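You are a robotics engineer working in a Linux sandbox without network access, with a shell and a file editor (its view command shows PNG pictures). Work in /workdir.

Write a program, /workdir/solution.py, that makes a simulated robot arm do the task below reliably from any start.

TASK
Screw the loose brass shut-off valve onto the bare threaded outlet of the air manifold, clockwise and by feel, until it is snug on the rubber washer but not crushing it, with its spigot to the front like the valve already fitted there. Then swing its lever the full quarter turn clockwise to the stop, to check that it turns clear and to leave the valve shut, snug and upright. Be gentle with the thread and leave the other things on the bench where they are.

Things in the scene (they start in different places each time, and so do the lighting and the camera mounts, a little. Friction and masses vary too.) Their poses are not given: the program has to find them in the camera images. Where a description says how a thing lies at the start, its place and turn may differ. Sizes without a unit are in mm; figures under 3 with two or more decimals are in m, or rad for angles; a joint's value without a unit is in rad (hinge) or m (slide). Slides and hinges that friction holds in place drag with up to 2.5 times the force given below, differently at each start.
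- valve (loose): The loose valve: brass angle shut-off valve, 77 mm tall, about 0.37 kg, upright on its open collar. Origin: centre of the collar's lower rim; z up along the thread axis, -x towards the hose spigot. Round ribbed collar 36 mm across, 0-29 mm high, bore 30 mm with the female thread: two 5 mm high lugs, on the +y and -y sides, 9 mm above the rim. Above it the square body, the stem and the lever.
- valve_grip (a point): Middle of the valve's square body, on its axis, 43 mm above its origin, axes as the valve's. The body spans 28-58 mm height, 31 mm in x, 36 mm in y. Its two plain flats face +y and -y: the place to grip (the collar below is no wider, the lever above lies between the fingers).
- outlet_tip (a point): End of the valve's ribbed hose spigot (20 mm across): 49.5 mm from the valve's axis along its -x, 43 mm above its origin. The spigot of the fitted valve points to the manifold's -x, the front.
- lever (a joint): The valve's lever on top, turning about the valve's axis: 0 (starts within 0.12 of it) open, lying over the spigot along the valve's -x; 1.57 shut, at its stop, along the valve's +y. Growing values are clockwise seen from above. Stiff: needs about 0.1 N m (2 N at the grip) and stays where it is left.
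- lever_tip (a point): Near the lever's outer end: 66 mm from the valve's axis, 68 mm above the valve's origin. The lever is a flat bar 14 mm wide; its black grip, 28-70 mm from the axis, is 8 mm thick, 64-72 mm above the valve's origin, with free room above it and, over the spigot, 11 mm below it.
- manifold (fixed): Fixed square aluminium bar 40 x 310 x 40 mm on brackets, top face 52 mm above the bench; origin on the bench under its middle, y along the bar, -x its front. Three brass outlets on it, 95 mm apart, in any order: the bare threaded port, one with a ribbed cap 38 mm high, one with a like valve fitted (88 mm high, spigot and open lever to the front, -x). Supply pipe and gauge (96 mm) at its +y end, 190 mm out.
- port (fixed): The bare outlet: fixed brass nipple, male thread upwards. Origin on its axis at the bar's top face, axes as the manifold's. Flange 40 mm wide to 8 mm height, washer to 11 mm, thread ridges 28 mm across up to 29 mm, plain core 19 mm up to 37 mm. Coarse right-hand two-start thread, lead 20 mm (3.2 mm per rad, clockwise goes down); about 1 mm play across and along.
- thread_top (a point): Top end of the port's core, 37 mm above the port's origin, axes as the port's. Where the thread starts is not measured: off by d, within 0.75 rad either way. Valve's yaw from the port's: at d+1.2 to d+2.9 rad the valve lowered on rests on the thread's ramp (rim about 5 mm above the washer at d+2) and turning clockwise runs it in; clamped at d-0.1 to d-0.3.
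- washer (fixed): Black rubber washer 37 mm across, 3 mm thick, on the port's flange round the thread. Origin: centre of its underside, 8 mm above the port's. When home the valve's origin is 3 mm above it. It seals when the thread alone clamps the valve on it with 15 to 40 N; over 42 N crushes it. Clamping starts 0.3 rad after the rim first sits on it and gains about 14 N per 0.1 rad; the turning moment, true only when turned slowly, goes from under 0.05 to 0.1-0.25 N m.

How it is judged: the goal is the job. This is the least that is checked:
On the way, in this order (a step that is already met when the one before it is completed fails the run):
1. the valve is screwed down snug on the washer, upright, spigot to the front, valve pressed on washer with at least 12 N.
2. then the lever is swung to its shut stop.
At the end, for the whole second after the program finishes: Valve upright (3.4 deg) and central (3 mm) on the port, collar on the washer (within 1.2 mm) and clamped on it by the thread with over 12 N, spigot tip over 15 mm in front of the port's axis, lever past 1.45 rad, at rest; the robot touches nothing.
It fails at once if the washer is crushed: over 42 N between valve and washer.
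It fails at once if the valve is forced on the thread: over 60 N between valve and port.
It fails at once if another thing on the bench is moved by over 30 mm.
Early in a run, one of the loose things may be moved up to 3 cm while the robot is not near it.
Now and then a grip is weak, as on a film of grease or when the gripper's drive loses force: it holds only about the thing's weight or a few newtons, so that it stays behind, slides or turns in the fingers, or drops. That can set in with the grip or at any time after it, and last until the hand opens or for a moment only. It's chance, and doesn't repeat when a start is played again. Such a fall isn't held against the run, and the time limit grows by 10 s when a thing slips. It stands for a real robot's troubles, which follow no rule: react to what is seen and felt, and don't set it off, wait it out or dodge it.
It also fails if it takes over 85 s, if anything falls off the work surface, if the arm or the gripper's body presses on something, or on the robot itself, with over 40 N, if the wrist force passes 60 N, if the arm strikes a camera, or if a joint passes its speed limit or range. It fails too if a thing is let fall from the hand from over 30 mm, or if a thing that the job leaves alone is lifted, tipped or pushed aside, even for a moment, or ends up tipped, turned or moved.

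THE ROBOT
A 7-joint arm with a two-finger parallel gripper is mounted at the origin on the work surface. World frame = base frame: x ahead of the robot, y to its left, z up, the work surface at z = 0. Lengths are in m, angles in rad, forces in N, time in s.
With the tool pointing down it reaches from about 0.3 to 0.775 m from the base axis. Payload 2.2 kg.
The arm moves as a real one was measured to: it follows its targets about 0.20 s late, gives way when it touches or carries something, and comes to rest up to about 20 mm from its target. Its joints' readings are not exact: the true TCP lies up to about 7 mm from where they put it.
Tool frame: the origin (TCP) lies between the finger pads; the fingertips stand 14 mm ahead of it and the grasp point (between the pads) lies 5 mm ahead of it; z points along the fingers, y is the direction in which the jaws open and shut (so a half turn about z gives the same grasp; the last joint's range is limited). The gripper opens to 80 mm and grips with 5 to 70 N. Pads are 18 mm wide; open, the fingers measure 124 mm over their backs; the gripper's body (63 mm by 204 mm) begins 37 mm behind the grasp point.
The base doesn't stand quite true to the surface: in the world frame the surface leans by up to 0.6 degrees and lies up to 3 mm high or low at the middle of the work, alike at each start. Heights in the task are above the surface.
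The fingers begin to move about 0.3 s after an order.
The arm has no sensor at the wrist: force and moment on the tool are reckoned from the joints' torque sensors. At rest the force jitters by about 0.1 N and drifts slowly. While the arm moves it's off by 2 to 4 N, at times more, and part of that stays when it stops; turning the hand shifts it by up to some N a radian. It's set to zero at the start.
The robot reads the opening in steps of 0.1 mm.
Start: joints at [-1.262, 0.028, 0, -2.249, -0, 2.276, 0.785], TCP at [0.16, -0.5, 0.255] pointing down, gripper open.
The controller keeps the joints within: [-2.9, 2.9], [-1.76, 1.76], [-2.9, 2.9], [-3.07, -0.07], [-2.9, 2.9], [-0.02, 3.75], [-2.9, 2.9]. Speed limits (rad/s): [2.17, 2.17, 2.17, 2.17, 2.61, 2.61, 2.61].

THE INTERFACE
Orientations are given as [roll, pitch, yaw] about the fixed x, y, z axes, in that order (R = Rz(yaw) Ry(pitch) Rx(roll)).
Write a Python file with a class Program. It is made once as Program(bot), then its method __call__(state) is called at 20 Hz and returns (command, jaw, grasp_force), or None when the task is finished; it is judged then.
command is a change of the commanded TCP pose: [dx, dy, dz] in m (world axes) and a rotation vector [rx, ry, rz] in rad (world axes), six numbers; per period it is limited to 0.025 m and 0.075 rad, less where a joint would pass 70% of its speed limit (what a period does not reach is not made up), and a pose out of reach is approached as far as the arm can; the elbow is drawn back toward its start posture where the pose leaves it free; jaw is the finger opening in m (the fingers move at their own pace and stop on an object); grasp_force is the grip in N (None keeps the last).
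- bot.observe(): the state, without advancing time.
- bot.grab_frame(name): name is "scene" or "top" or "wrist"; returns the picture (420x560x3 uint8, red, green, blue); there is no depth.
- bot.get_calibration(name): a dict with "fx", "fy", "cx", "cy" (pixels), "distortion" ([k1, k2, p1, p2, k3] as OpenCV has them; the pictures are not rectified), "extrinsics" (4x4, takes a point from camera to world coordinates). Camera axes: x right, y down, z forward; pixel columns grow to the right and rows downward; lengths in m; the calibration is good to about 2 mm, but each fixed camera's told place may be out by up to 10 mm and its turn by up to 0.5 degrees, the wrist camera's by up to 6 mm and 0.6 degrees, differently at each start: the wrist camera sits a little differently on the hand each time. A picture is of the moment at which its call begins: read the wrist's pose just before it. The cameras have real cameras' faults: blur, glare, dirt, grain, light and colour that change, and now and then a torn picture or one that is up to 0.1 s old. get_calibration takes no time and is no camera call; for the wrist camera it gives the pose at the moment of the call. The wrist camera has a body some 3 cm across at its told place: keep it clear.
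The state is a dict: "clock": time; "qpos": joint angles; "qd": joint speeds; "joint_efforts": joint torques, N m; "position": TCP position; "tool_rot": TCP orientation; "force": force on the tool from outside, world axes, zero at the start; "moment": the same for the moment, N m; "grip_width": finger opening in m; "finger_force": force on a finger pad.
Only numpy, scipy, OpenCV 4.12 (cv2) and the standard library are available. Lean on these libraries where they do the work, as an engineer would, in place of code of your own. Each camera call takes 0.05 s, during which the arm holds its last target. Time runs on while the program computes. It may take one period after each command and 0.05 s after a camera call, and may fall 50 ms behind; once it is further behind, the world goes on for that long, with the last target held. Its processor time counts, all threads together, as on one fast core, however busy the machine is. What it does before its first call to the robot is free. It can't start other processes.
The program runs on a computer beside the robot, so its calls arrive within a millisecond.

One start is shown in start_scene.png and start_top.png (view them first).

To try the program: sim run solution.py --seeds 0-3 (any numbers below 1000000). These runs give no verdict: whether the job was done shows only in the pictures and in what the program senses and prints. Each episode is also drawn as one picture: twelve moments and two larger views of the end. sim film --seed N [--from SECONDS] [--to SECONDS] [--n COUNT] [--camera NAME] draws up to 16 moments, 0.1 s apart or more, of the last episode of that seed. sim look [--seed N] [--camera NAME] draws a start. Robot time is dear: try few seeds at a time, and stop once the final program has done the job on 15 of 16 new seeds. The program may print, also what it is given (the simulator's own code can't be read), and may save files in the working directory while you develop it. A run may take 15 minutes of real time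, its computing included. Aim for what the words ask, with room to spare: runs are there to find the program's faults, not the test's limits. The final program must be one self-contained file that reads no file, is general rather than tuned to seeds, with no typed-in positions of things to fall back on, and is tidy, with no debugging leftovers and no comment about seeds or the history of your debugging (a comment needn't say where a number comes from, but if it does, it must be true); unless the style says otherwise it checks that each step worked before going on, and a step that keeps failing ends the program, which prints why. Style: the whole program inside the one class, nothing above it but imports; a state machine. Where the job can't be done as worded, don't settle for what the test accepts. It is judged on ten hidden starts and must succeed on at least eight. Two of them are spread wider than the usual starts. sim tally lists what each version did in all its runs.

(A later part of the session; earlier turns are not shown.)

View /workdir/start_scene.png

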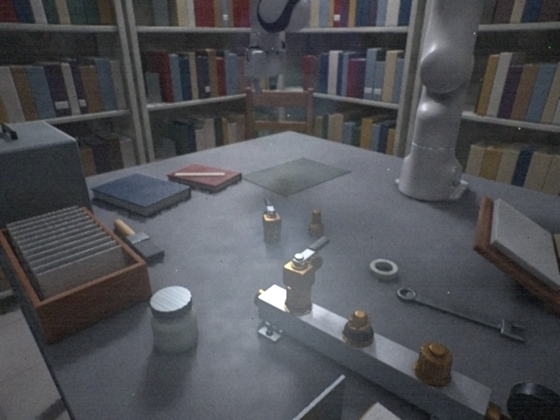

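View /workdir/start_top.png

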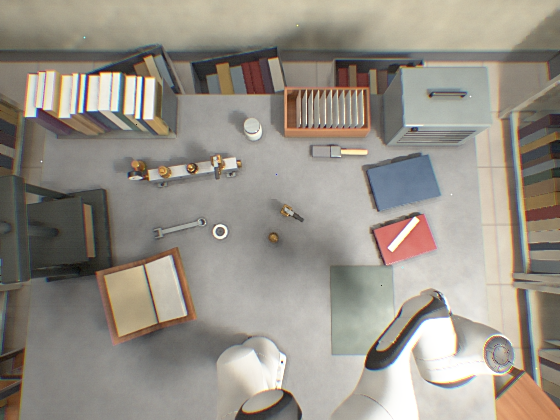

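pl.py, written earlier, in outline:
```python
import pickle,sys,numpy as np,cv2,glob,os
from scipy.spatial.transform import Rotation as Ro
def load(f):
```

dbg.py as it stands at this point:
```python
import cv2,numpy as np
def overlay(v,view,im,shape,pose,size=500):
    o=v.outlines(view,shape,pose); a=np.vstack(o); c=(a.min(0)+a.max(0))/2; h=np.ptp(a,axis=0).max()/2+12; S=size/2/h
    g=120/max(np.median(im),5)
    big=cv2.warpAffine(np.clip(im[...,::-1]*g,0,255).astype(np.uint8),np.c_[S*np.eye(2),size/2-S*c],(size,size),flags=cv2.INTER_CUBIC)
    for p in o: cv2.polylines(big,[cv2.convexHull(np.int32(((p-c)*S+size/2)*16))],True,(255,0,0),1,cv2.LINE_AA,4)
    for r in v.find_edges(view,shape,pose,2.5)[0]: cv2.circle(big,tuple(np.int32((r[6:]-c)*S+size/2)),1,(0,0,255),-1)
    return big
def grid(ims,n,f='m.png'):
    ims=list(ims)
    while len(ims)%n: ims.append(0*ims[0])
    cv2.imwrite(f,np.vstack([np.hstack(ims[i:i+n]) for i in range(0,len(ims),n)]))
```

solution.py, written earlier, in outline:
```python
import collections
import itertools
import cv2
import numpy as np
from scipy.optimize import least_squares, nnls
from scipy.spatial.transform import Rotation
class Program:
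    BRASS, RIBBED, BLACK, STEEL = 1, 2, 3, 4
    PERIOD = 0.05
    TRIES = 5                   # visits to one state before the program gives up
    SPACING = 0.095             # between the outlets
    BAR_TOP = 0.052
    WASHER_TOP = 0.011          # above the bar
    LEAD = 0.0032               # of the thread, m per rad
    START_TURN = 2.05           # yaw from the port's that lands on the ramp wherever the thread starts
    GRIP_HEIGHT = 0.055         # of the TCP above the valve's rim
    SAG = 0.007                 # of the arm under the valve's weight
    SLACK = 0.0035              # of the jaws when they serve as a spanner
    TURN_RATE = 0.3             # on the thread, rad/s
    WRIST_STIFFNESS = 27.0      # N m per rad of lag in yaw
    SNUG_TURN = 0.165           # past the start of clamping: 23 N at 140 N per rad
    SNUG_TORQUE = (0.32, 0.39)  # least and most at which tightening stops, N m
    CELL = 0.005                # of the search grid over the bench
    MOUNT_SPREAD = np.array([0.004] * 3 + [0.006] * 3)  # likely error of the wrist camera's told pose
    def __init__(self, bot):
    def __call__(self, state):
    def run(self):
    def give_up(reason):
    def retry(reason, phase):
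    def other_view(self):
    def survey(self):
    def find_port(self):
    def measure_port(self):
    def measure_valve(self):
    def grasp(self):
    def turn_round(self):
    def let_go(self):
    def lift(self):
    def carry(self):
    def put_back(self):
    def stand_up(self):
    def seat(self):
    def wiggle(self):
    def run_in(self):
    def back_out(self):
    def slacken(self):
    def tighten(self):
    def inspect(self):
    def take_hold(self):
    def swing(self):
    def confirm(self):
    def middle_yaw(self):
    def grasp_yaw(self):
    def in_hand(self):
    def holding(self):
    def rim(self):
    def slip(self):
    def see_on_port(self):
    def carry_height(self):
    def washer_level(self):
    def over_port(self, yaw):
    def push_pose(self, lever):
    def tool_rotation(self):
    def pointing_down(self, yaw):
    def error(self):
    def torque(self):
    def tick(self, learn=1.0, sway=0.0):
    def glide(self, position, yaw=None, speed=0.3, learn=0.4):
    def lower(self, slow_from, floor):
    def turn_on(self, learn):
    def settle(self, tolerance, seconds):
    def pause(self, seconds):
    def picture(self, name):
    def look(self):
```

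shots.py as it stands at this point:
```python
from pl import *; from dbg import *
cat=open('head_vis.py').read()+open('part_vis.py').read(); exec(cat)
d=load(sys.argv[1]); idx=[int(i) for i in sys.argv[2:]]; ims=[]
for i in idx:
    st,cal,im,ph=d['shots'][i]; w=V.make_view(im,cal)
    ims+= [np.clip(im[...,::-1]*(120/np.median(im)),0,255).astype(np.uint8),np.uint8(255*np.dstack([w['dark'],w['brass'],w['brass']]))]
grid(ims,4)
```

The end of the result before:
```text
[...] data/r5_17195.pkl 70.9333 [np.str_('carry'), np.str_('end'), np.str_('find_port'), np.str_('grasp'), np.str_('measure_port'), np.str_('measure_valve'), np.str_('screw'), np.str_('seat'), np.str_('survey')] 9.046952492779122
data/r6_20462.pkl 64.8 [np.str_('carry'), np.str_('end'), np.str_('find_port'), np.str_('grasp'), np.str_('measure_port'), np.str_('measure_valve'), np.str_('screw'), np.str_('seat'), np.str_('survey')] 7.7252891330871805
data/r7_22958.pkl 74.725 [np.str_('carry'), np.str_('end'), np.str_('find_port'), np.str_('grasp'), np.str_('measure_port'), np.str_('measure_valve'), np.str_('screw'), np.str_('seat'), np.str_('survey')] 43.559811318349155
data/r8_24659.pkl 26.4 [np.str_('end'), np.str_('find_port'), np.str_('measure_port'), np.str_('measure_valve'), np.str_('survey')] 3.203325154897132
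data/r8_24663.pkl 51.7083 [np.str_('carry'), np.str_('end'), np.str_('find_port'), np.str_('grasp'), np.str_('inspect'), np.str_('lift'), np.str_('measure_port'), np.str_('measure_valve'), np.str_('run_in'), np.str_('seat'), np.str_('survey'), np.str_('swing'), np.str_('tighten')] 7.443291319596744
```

```bash
cd /workdir && python3 - <<'E'
from pl import *
P=[]
for f in ['data/r7_22958.pkl','data/r4_14703.pkl']:
    d=load(f); k=np.flatnonzero(d['ph']=='screw'); i=np.clip(np.arange(k[0],k[0]+960),0,k[-1]); y=d['yaw']-d['attrs']['front']
    F=d['R'].inv().apply(d['force']); M=d['R'].inv().apply(d['moment']); fr=np.isin(d['ph'],['survey','find_port','measure_port','measure_valve'])
    A=np.c_[F,np.ones(len(F))]; X=np.linalg.lstsq(A[fr],M[fr],rcond=None)[0]; C=M-A@X
    Mr=M-np.cross([0,0,.055],F)
    P.append((f+' yaw red, Tlag green, -Cz blue, Fz/50 black',np.c_[y[i],d['er'][i,2]*.027,-C[i,2],d['force'][i,2]/50],(-1,1)))
    P.append(('Mx My about the rim, Fx/10 Fy/10, z mm',np.c_[Mr[i,:2],F[i,:2]/10,(d['position'][i,2]-d['position'][i[200],2])*1000],(-1.5,1.5)))
plot(np.arange(960)*.05,P,H=470,W=2000)
E
```

View /workdir/m.png

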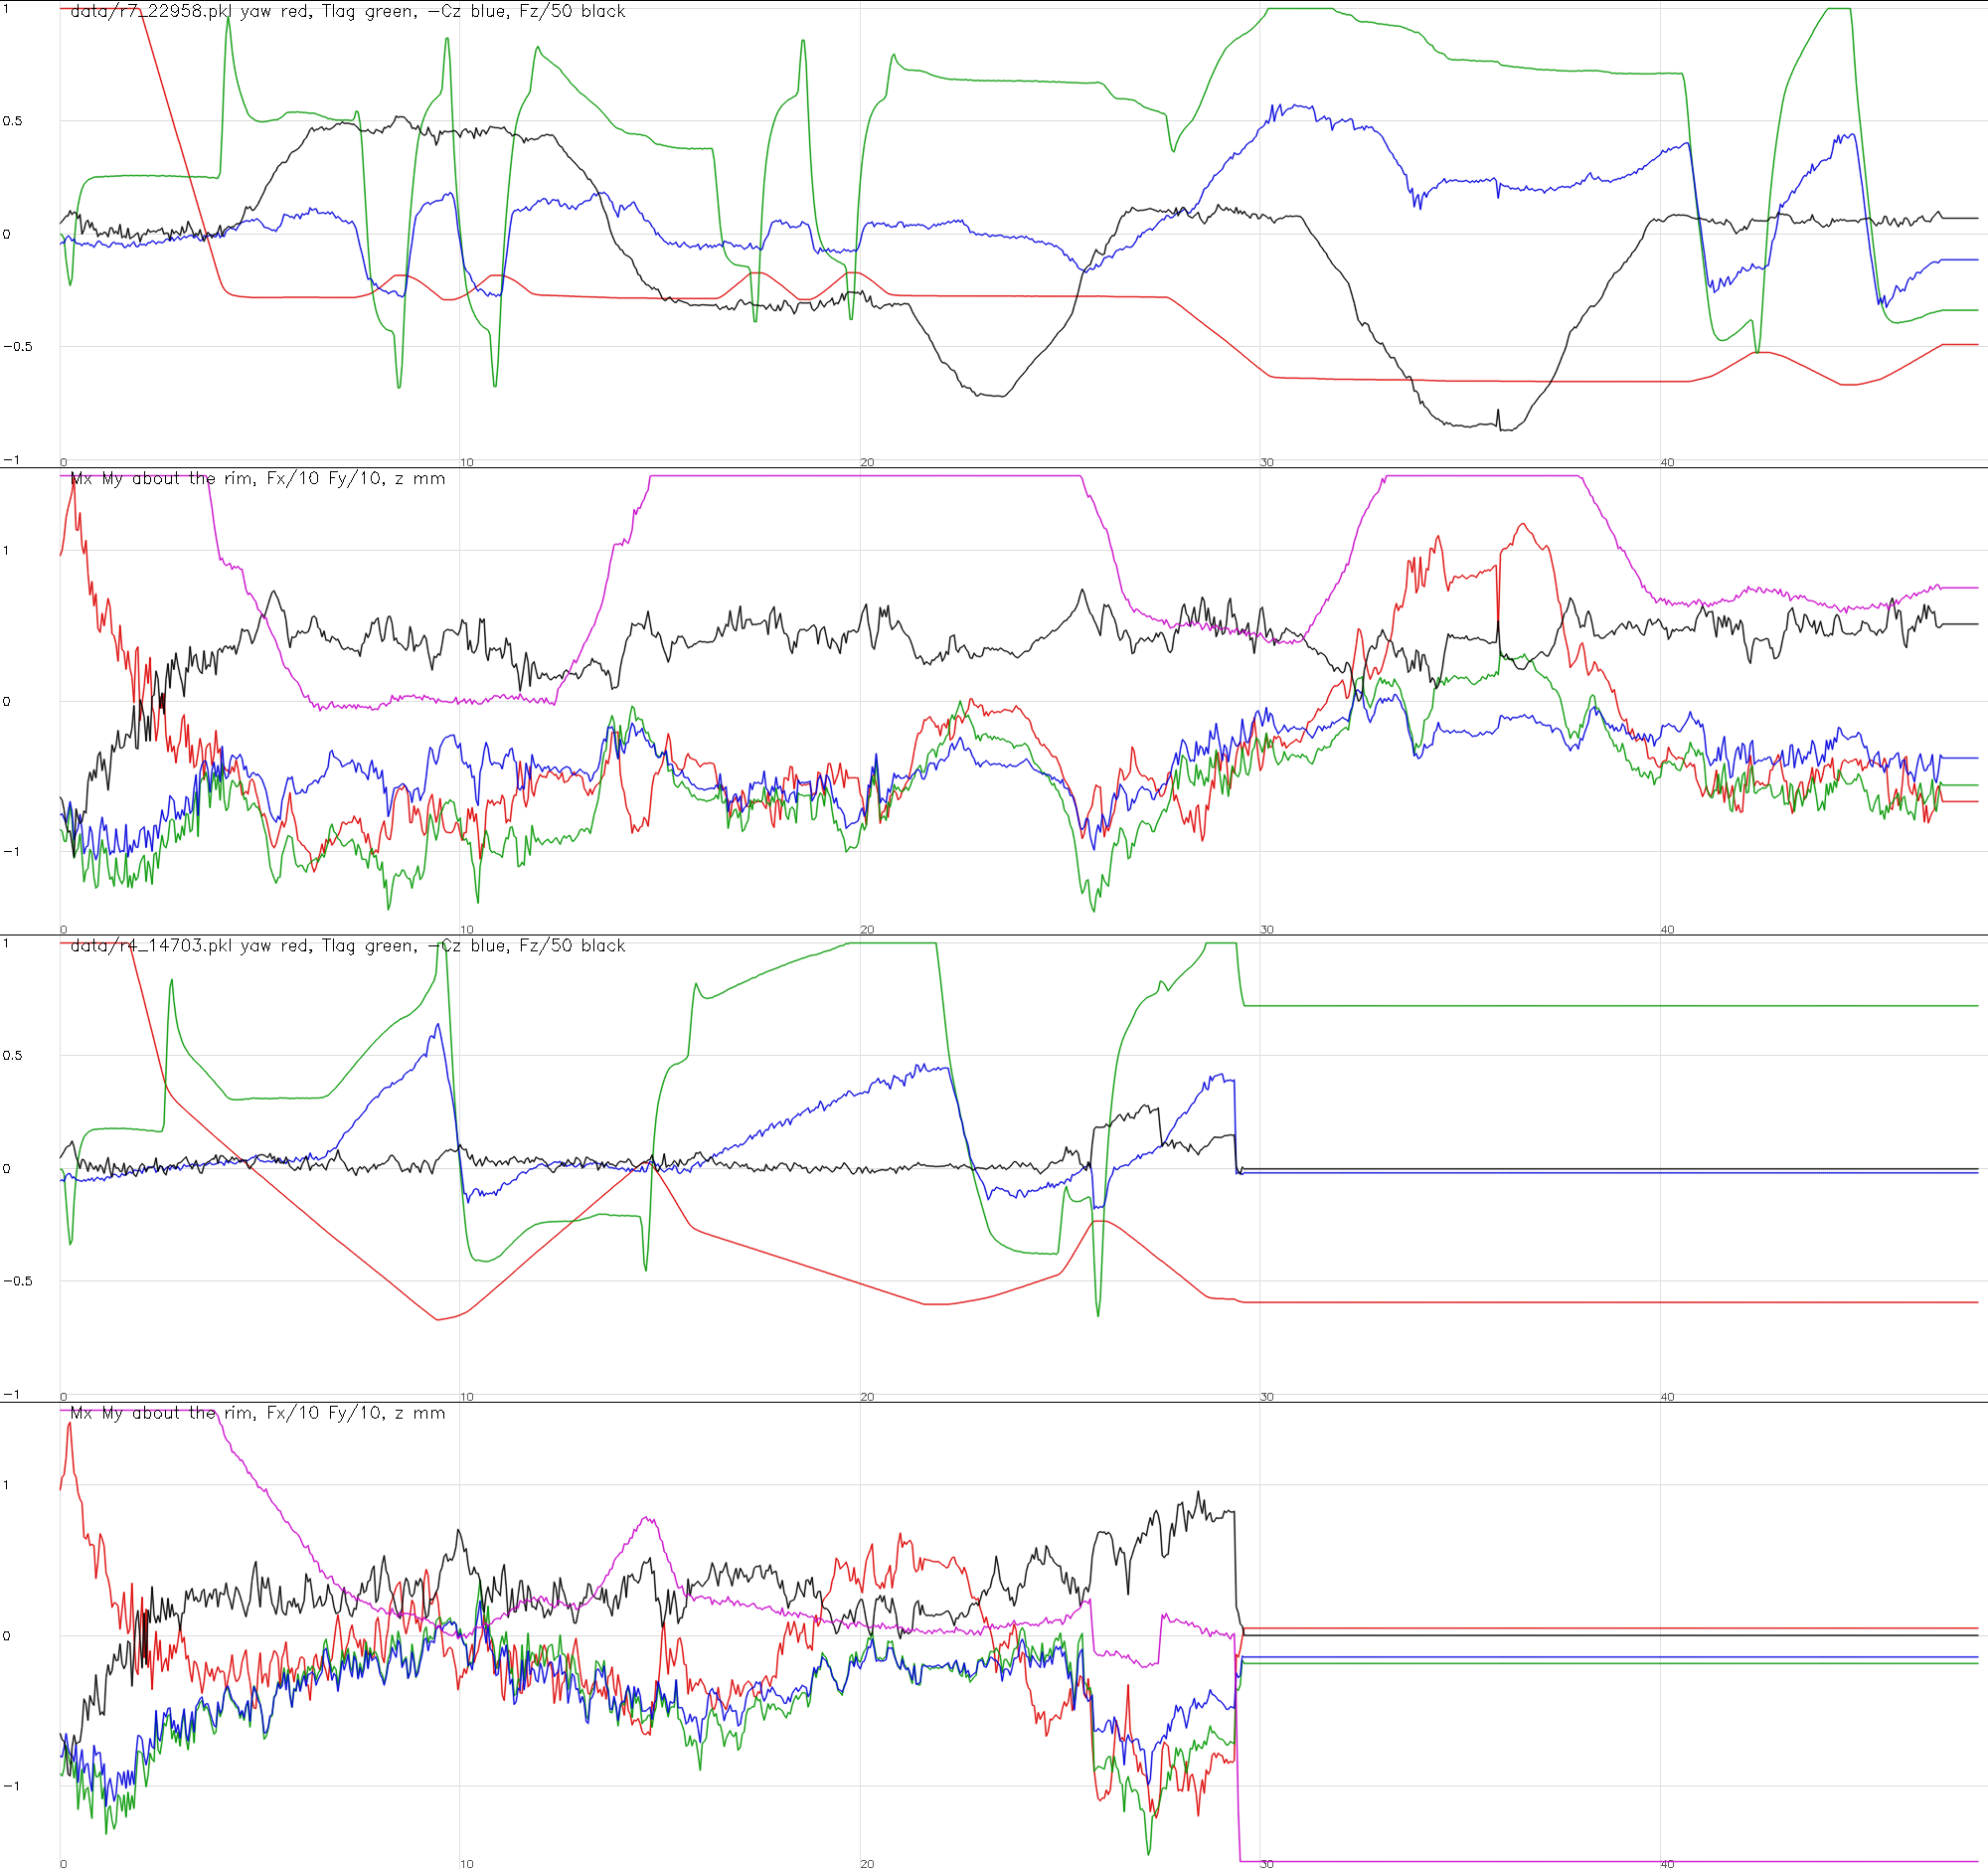

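```bash
cd /workdir && md5sum solution.py; sim run solution.py --seeds 203-206 | tee f2.txt
```

View /workdir/pics/film_50_201.png

```text
f5093c9fc696c9221dfa53b57300a278  solution.py
seed 203: ran (65.82 s, 1.72 s of it while the program computed)
  peaks (forces smoothed over 0.04 s; joint_speed as a share of its limit): {'wrist_N': 4.85, 'joint_speed': 0.51}
  printed:
    Done: snug at 0.38 N m, spigot -0.60 rad from the front, lever at 1.57 rad.
seed 204: ran (76.45 s, 3.1 s of it while the program computed)
  peaks (forces smoothed over 0.04 s; joint_speed as a share of its limit): {'wrist_N': 15.99, 'joint_speed': 0.57}
  printed:
    The valve slipped on lifting; going on with put_back.
    Done: snug at 0.38 N m, spigot -0.41 rad from the front, lever at 1.57 rad.
seed 205: ran (49.79 s, 1.54 s of it while the program computed)
  peaks (forces smoothed over 0.04 s; joint_speed as a share of its limit): {'wrist_N': 6.14, 'joint_speed': 0.54}
  printed:
    Done: snug at 0.33 N m, spigot -0.33 rad from the front, lever at 1.57 rad.
seed 206: ran (51.38 s, 1.83 s of it while the program computed)
  peaks (forces smoothed over 0.04 s; joint_speed as a share of its limit): {'wrist_N': 5.53, 'joint_speed': 0.51}
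  printed:
    Done: snug at 0.34 N m, spigot -0.48 rad from the front, lever at 1.56 rad.
seed 203 drawn, picture: /workdir/pics/film_57_203.png
seed 204 drawn, picture: /workdir/pics/film_57_204.png
seed 205 drawn, picture: /workdir/pics/film_57_205.png
seed 206 drawn, picture: /workdir/pics/film_57_206.png
4 run
```

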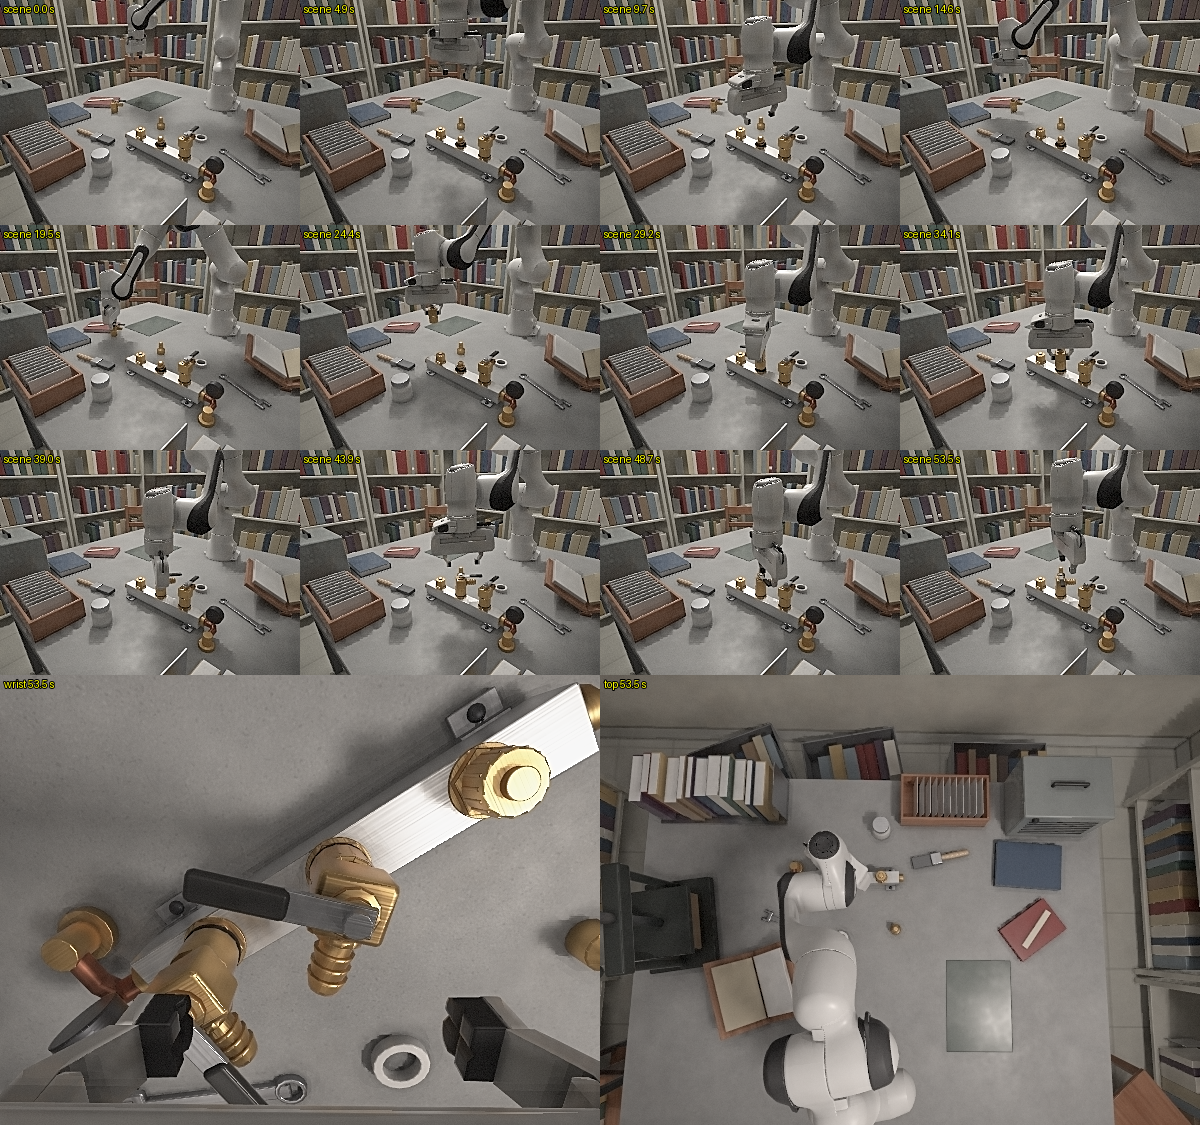

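```bash
cd /workdir && sim run solution.py --seeds 207-210 | tee f3.txt
```

View /workdir/pics/film_57_204.png

```text
seed 207: ran (60.54 s, 1.84 s of it while the program computed)
  peaks (forces smoothed over 0.04 s; joint_speed as a share of its limit): {'wrist_N': 8.96, 'joint_speed': 0.49}
  printed:
    Done: snug at 0.35 N m, spigot +0.45 rad from the front, lever at 1.58 rad.
seed 208: ran (51.13 s, 1.88 s of it while the program computed)
  peaks (forces smoothed over 0.04 s; joint_speed as a share of its limit): {'wrist_N': 10.97, 'joint_speed': 0.5}
  printed:
    Done: snug at 0.33 N m, spigot +0.58 rad from the front, lever at 1.59 rad.
seed 209: ran (61.25 s, 2.1 s of it while the program computed)
  peaks (forces smoothed over 0.04 s; joint_speed as a share of its limit): {'wrist_N': 5.78, 'joint_speed': 0.51}
  printed:
    The valve slipped on lifting; going on with put_back.
    Done: snug at 0.38 N m, spigot -0.07 rad from the front, lever at 1.55 rad.
seed 210: ran (51.73 s, 1.62 s of it while the program computed)
  peaks (forces smoothed over 0.04 s; joint_speed as a share of its limit): {'wrist_N': 5.84, 'joint_speed': 0.5}
  printed:
    Done: snug at 0.39 N m, spigot -0.15 rad from the front, lever at 1.57 rad.
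seed 207 drawn, picture: /workdir/pics/film_61_207.png
seed 208 drawn, picture: /workdir/pics/film_61_208.png
seed 209 drawn, picture: /workdir/pics/film_61_209.png
seed 210 drawn, picture: /workdir/pics/film_61_210.png
4 run
```

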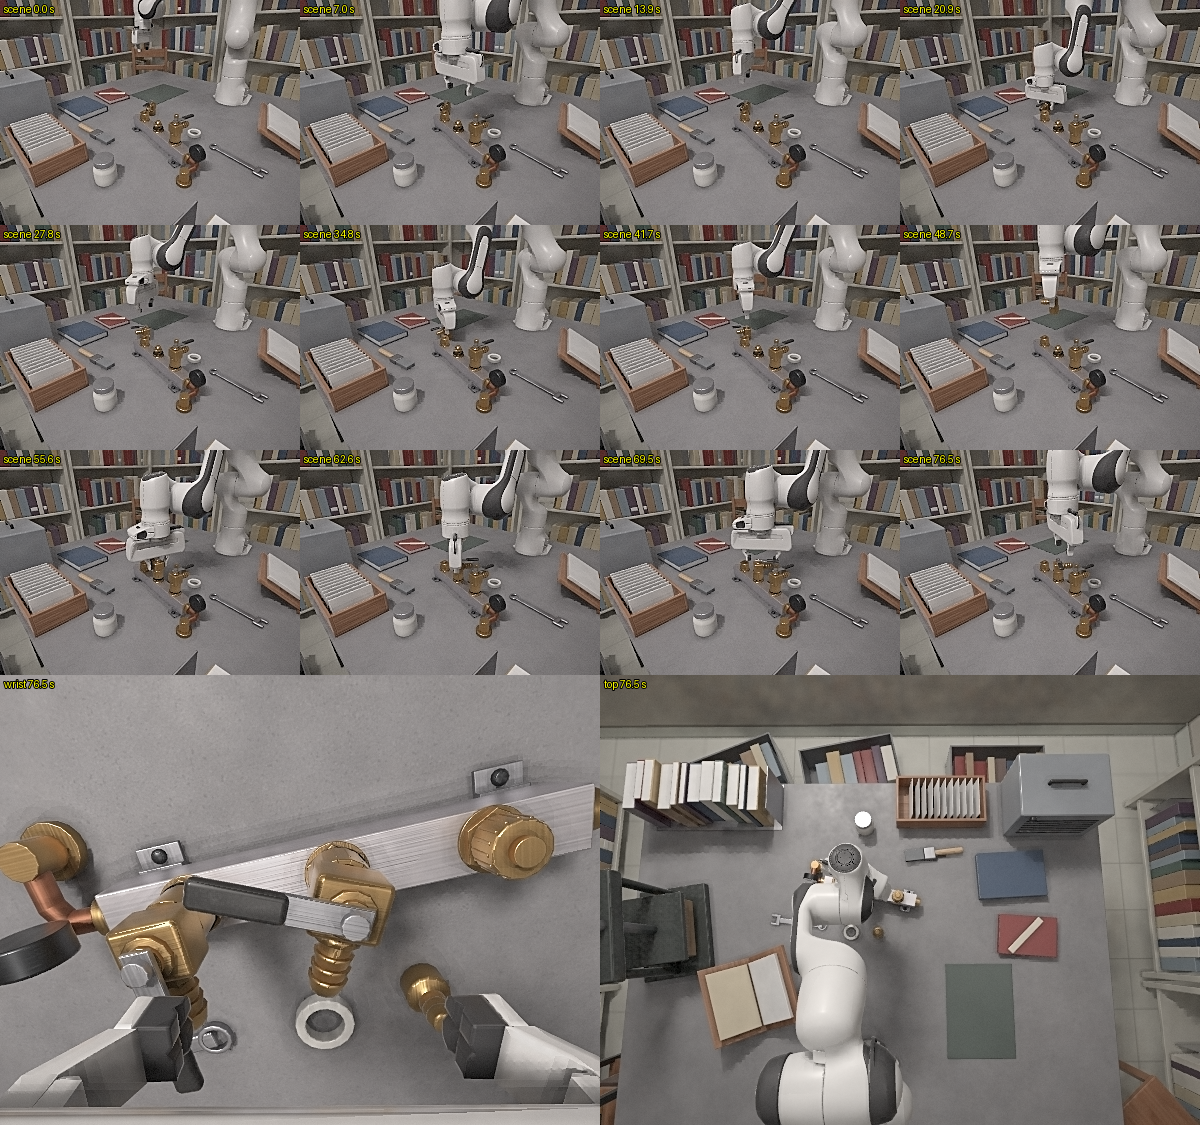

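```bash
cd /workdir && sim run solution.py --seeds 211-215 | tee f4.txt; sim tally | tail -8; md5sum solution.py; sim film --seed 204 --from 32.5 --to 40 --n 16 --camera wrist; python3 - <<'E'
import cv2,glob,numpy as np,os
ims=[]
for s in range(200,216):
    f=max(glob.glob(f'/workdir/pics/film_*_{s}.png'),key=os.path.getmtime); im=cv2.imread(f)[675:,:600].astype(float)
    im=cv2.resize(np.clip(im*min(4,120/np.median(im)),0,255).astype(np.uint8),(480,360)); cv2.putText(im,str(s),(400,30),0,.9,(0,255,255),2); ims.append(im)
cv2.imwrite('/workdir/m2.png',np.vstack([np.hstack(ims[i:i+4]) for i in range(0,16,4)]))
E
```

View /workdir/m2.png

```text
seed 211: ran (50.62 s, 1.57 s of it while the program computed)
  peaks (forces smoothed over 0.04 s; joint_speed as a share of its limit): {'wrist_N': 6.36, 'joint_speed': 0.5}
  printed:
    Done: snug at 0.35 N m, spigot -0.13 rad from the front, lever at 1.56 rad.
seed 212: ran (41.45 s, 0.9 s of it while the program computed)
  peaks (forces smoothed over 0.04 s; joint_speed as a share of its limit): {'wrist_N': 1.33, 'joint_speed': 0.49}
  printed:
    The port was not seen clearly; going on with find_port.
    The port was not seen clearly; going on with find_port.
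    The port was not seen clearly; going on with find_port.
    The port was not seen clearly; going on with find_port.
    The port was not seen clearly; going on with find_port.
    Stopped: find_port keeps failing.
seed 213: ran (48.43 s, 1.73 s of it while the program computed)
  peaks (forces smoothed over 0.04 s; joint_speed as a share of its limit): {'wrist_N': 5.72, 'joint_speed': 0.51}
  printed:
    Done: snug at 0.36 N m, spigot +0.48 rad from the front, lever at 1.57 rad.
seed 214: ran (48.47 s, 1.42 s of it while the program computed)
  peaks (forces smoothed over 0.04 s; joint_speed as a share of its limit): {'wrist_N': 8.6, 'joint_speed': 0.49}
  printed:
    Done: snug at 0.33 N m, spigot +0.37 rad from the front, lever at 1.58 rad.
seed 215: ran (54.38 s, 1.52 s of it while the program computed)
  peaks (forces smoothed over 0.04 s; joint_speed as a share of its limit): {'wrist_N': 5.91, 'joint_speed': 0.48}
  printed:
    Done: snug at 0.32 N m, spigot -0.82 rad from the front, lever at 1.56 rad.
seed 211 drawn, picture: /workdir/pics/film_66_211.png
seed 212 drawn, picture: /workdir/pics/film_66_212.png
seed 213 drawn, picture: /workdir/pics/film_66_213.png
seed 214 drawn, picture: /workdir/pics/film_66_214.png
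seed 215 drawn, picture: /workdir/pics/film_66_215.png
5 run
version 17, inj1.py: 1 runs, on seeds 9; peak wrist force 6 N, highest fall 0 mm, largest shift of a thing to be left alone 0 mm
version 18, solution.py: 4 runs, on seeds 100-103; peak wrist force 11 N, highest fall 0 mm, largest shift of a thing to be left alone 0 mm
version 19, inj1.py: 1 runs, on seeds 102; peak wrist force 1 N, highest fall 0 mm, largest shift of a thing to be left alone 0 mm
version 20, solution.py: 4 runs, on seeds 102,104-106; peak wrist force 14 N, highest fall 0 mm, largest shift of a thing to be left alone 0 mm
version 21, dev.py: 3 runs, on seeds 102-103,105; peak wrist force 13 N, highest fall 0 mm, largest shift of a thing to be left alone 0 mm
version 22, dev.py: 4 runs, on seeds 5,102-103,105; peak wrist force 8 N, highest fall 0 mm, largest shift of a thing to be left alone 0 mm
version 23, solution.py as it stands: 17 runs, on seeds 0,200-215; peak wrist force 16 N, highest fall 0 mm, largest shift of a thing to be left alone 0 mm
version 24, inj1.py: 3 runs, on seeds 5,102-103; peak wrist force 26 N, highest fall 0 mm, largest shift of a thing to be left alone 0 mm
f5093c9fc696c9221dfa53b57300a278  solution.py
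picture: /workdir/pics/part_3_204.png
```

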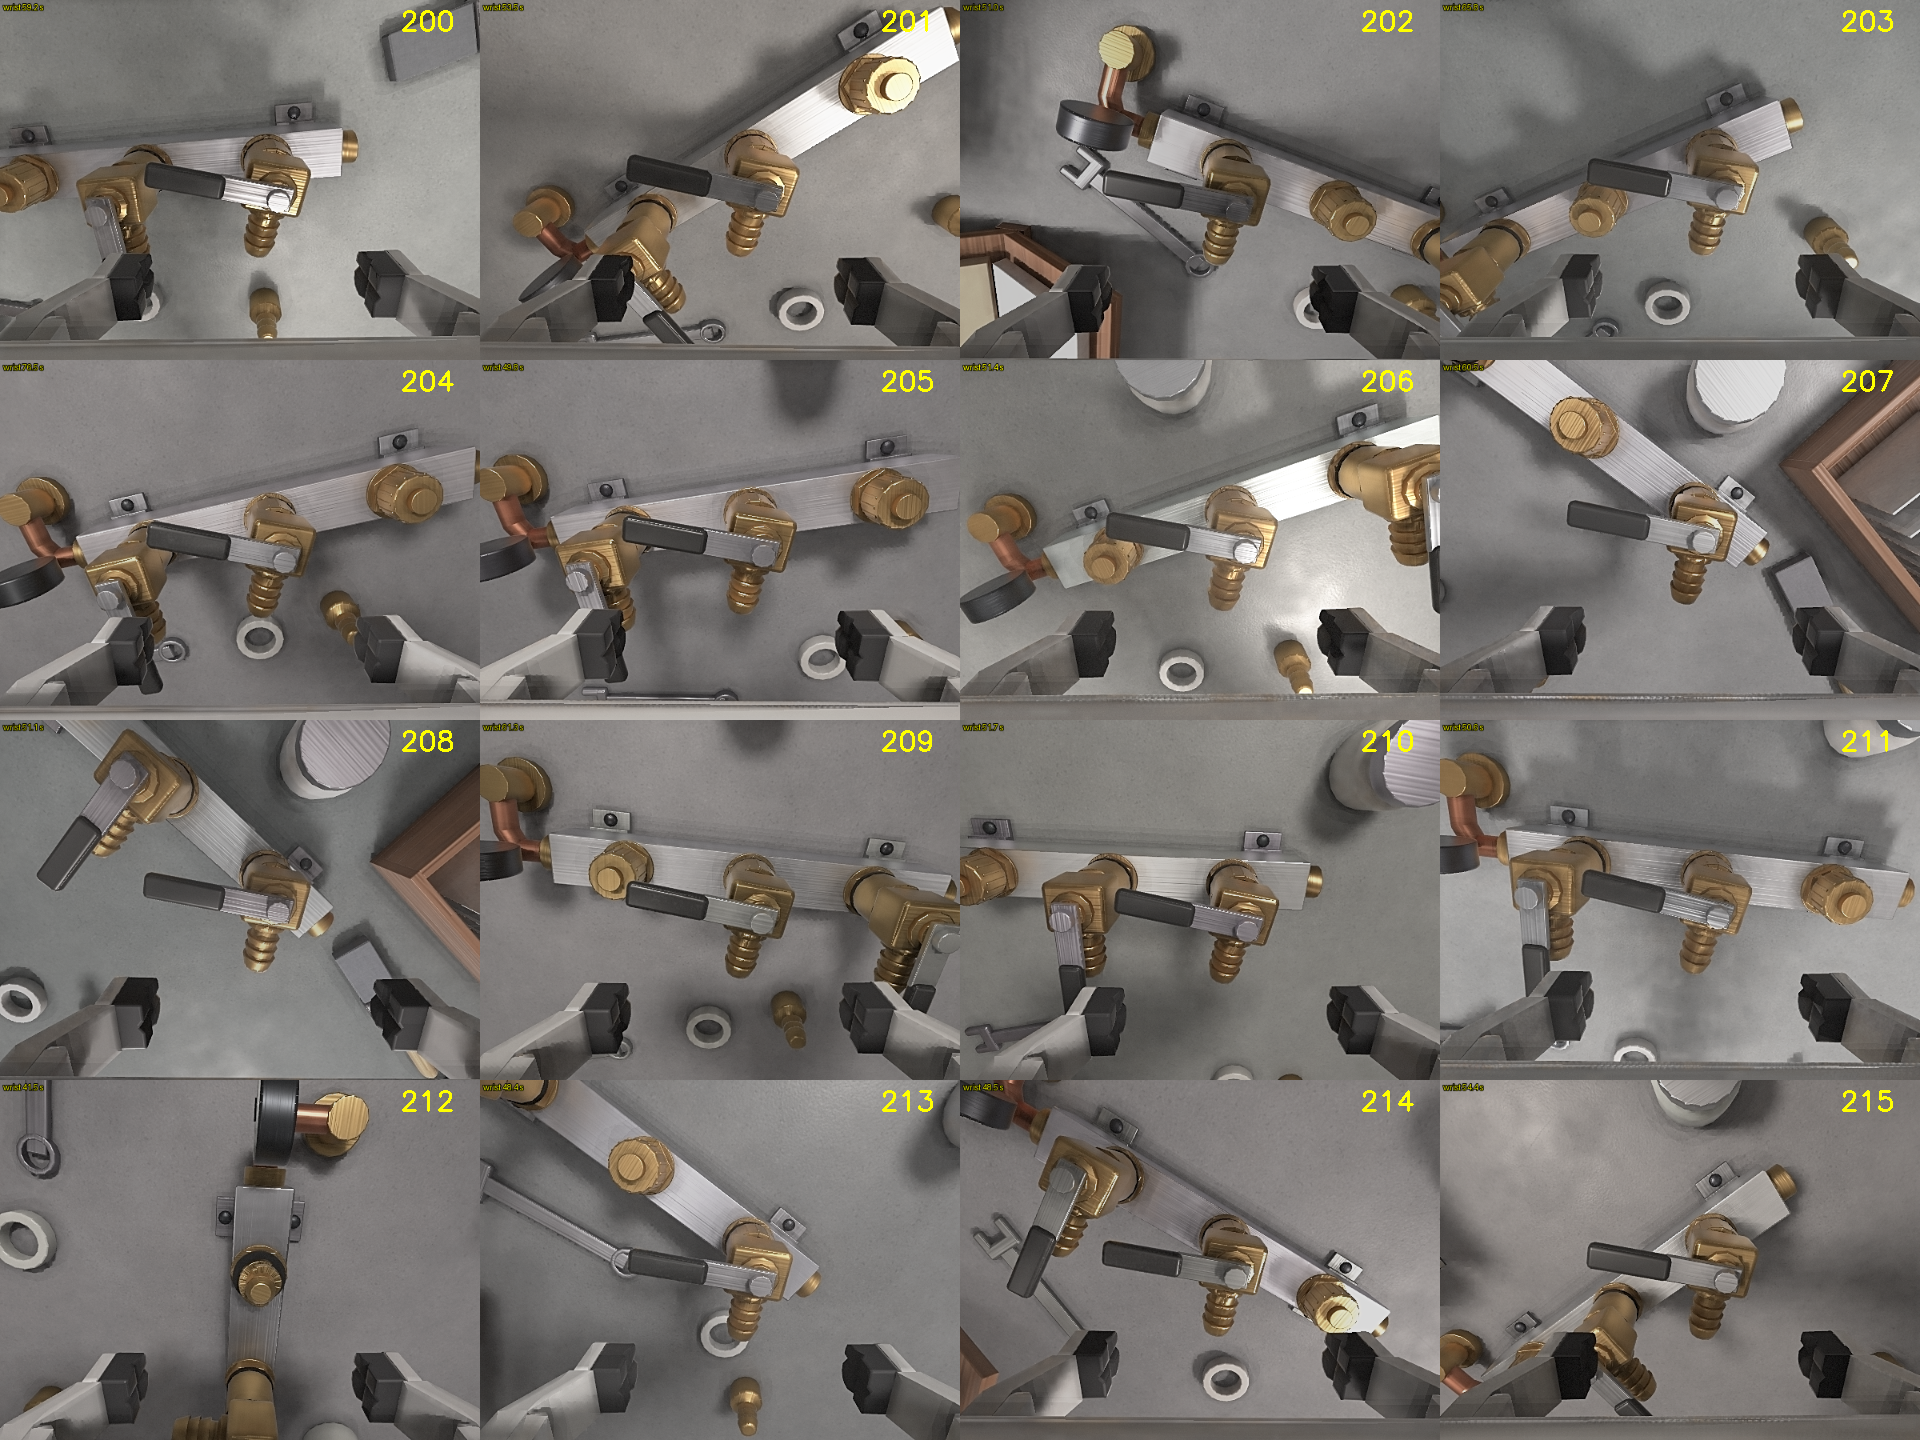

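```bash
cd /workdir && cat dev.py - > inj1.py <<'E'

_Q = Program
class Program(_Q):
    def measure_port(s):
        yield from super().measure_port()
E
sim run inj1.py --seeds 212 | tee o1.txt; python3 - <<'E'
from pl import *; from dbg import *
import re
exec(open('head_vis.py').read()+open('part_vis.py').read())
d=load(re.findall(r'data/r\S*pkl',open('o1.txt').read())[0]); v=V(); ims=[]
for ids,shape,pose,share,mount,p0,m0,a,k in d['fits']:
    if shape!='port': continue
    print(p0,pose,mount)
    for i in ids:
        st,cal,im,ph=d['shots'][i]; w=v.make_view(im,cal); v.mount=mount; ims.append(overlay(v,w,im,shape,pose,480))
        ims.append(cv2.resize(np.uint8(255*np.dstack([w['dark'],w['brass'],w['brass']]))[60:340,140:420],(480,480)))
grid(ims,4,'m2.png')
E
```

View /workdir/m2.png

View /workdir/pics/part_3_204.png

```text
seed 212: ran (13.42 s, 0.77 s of it while the program computed)
  peaks (forces smoothed over 0.04 s; joint_speed as a share of its limit): {'wrist_N': 1.32, 'joint_speed': 0.49}
  printed:
    log data/r24130_.pkl
    [0.0] survey 
       match valve 0.74 [ 0.5737 -0.2316  2.5133  0.06  ]
       fit valve 1 0.69 [ 0.5764 -0.2307 -0.0005  0.      0.      2.4462  0.0528]
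       match valve 0.55 [ 0.4169 -0.044   2.1991  0.06  ]
       fit valve 1 0.2 [ 0.4162 -0.0446 -0.      0.      0.      2.2064  0.0599]
       match valve 0.56 [ 0.6929 -0.3079  4.7124  0.06  ]
       fit valve 1 0.42 [ 0.6907 -0.3082  0.0001  0.      0.      4.6484  0.0728]
       match valve 0.59 [ 0.6941 -0.3025  4.7124  0.06  ]
       fit valve 1 0.43 [ 0.6915 -0.304  -0.0001  0.      0.      4.6602  0.0787]
    [3.0] find_port 
    [6.4] measure_port 
       fit port 2 0.24 [0.6223 0.1586 0.0572 0.     0.     0.12   0.    ]
    The port was not seen clearly; going on with find_port.
    [11.9] end 
seed 212 drawn, picture: /workdir/pics/film_67_212.png
1 run
[0.62  0.158 0.052 0.    0.    0.12  0.   ] [0.622 0.159 0.057 0.    0.    0.12  0.   ] [ 0.001 -0.002  0.     0.001  0.    -0.   ]
```

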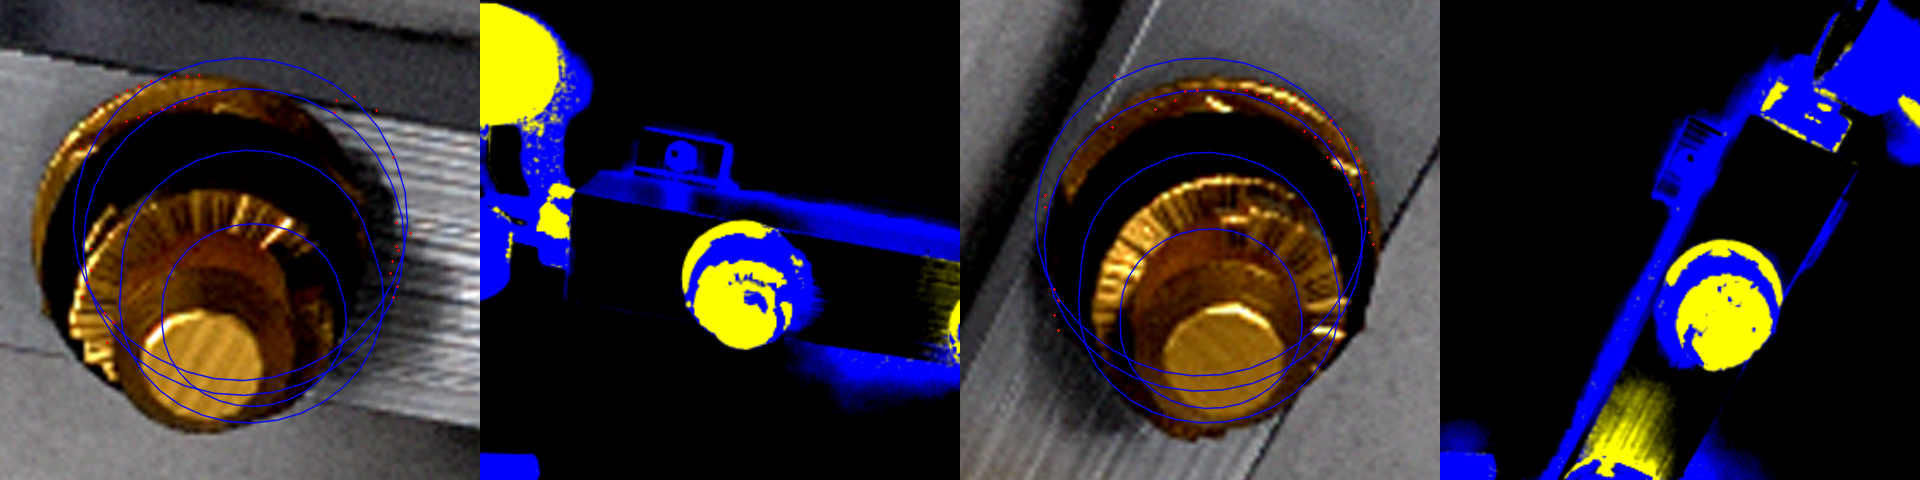

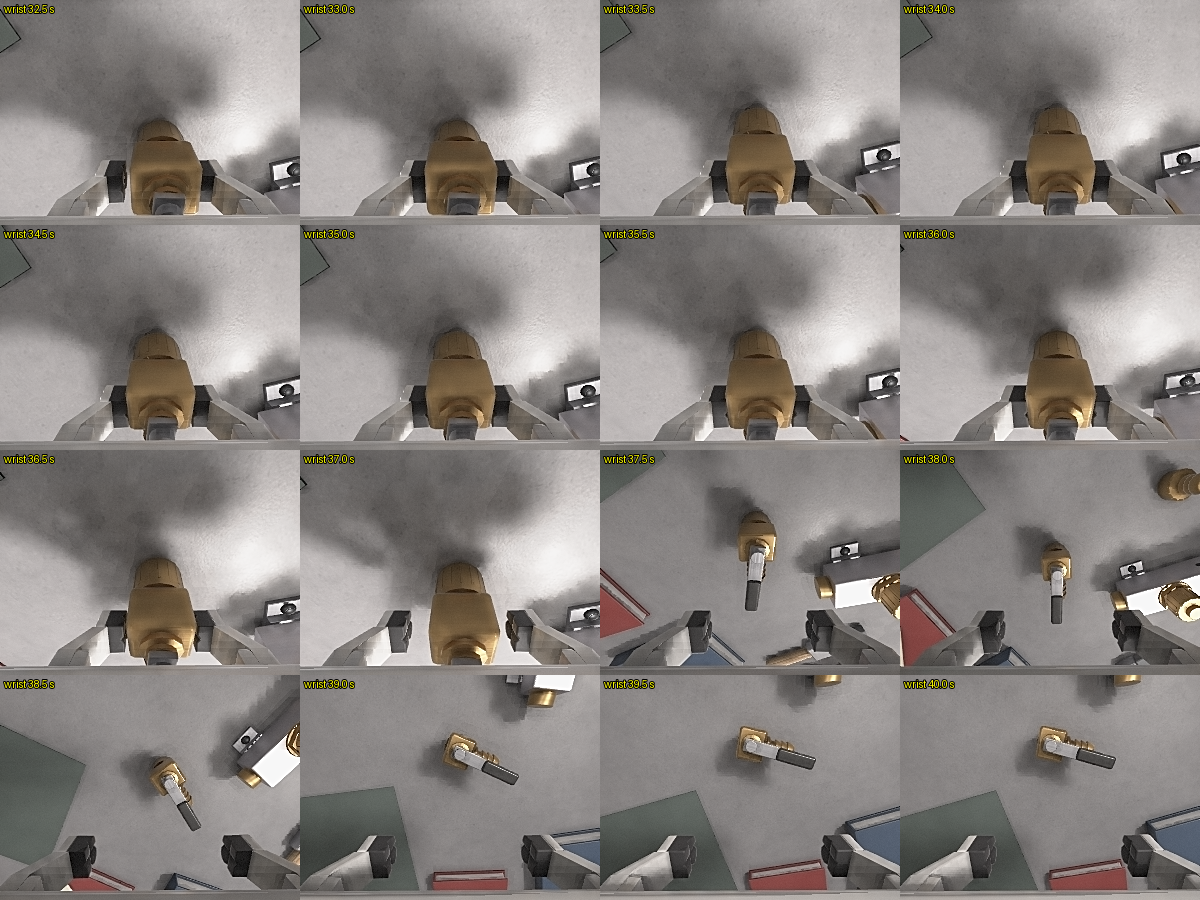

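```bash
cd /workdir && python3 - <<'E'
from pl import *
from solution import Program
d=load('data/r24130_.pkl'); v=Program.__new__(Program); v.shapes=v.build_shapes(); v.mount=np.zeros(6)
ids,_,_,_,_,p0,*_=[f for f in d['fits'] if f[1]=='port'][0]
W=[v.make_view(d['shots'][i][2],d['shots'][i][1]) for i in ids]
E=[v.match(w,'port',[p0],.02,.001)[1] for w in W]; print('views disagree by mm',(E[0]-E[1])[:2]*1000)
R=[w['camera'][:2,:2] for w in W]; m=np.linalg.solve(R[1]-R[0],(E[0]-E[1])[:2]); v.mount[:2]=m
p=E[0].copy(); p[:2]+=R[0]@m; print('mount',m*1000,v.fit(W,'port',p,[.01]*3+[0]*4,True))
E
md5sum solution.py; grep -nE "print\(|open\(|seed|^[a-zA-Z]" solution.py; sim tally | grep "as it stands"
```

```text
views disagree by mm [-12.471   9.144]
mount [ 2.658 -9.873] (array([0.624, 0.162, 0.057, 0.   , 0.   , 0.12 , 0.   ]), np.float64(0.8497409326424871))
f5093c9fc696c9221dfa53b57300a278  solution.py
1:import collections
2:import itertools
4:import cv2
5:import numpy as np
6:from scipy.optimize import least_squares, nnls
7:from scipy.spatial.transform import Rotation
10:class Program:
72:        print(f"Stopped: {reason}.")
76:        print(f"{reason}; going on with {phase.__name__}.")
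409:        print(f"Done: snug at {self.snug_torque:.2f} N m, spigot {self.valve[5] - self.front:+.2f} rad from the "
version 23, solution.py as it stands: 17 runs, on seeds 0,200-215; peak wrist force 16 N, highest fall 0 mm, largest shift of a thing to be left alone 0 mm
```

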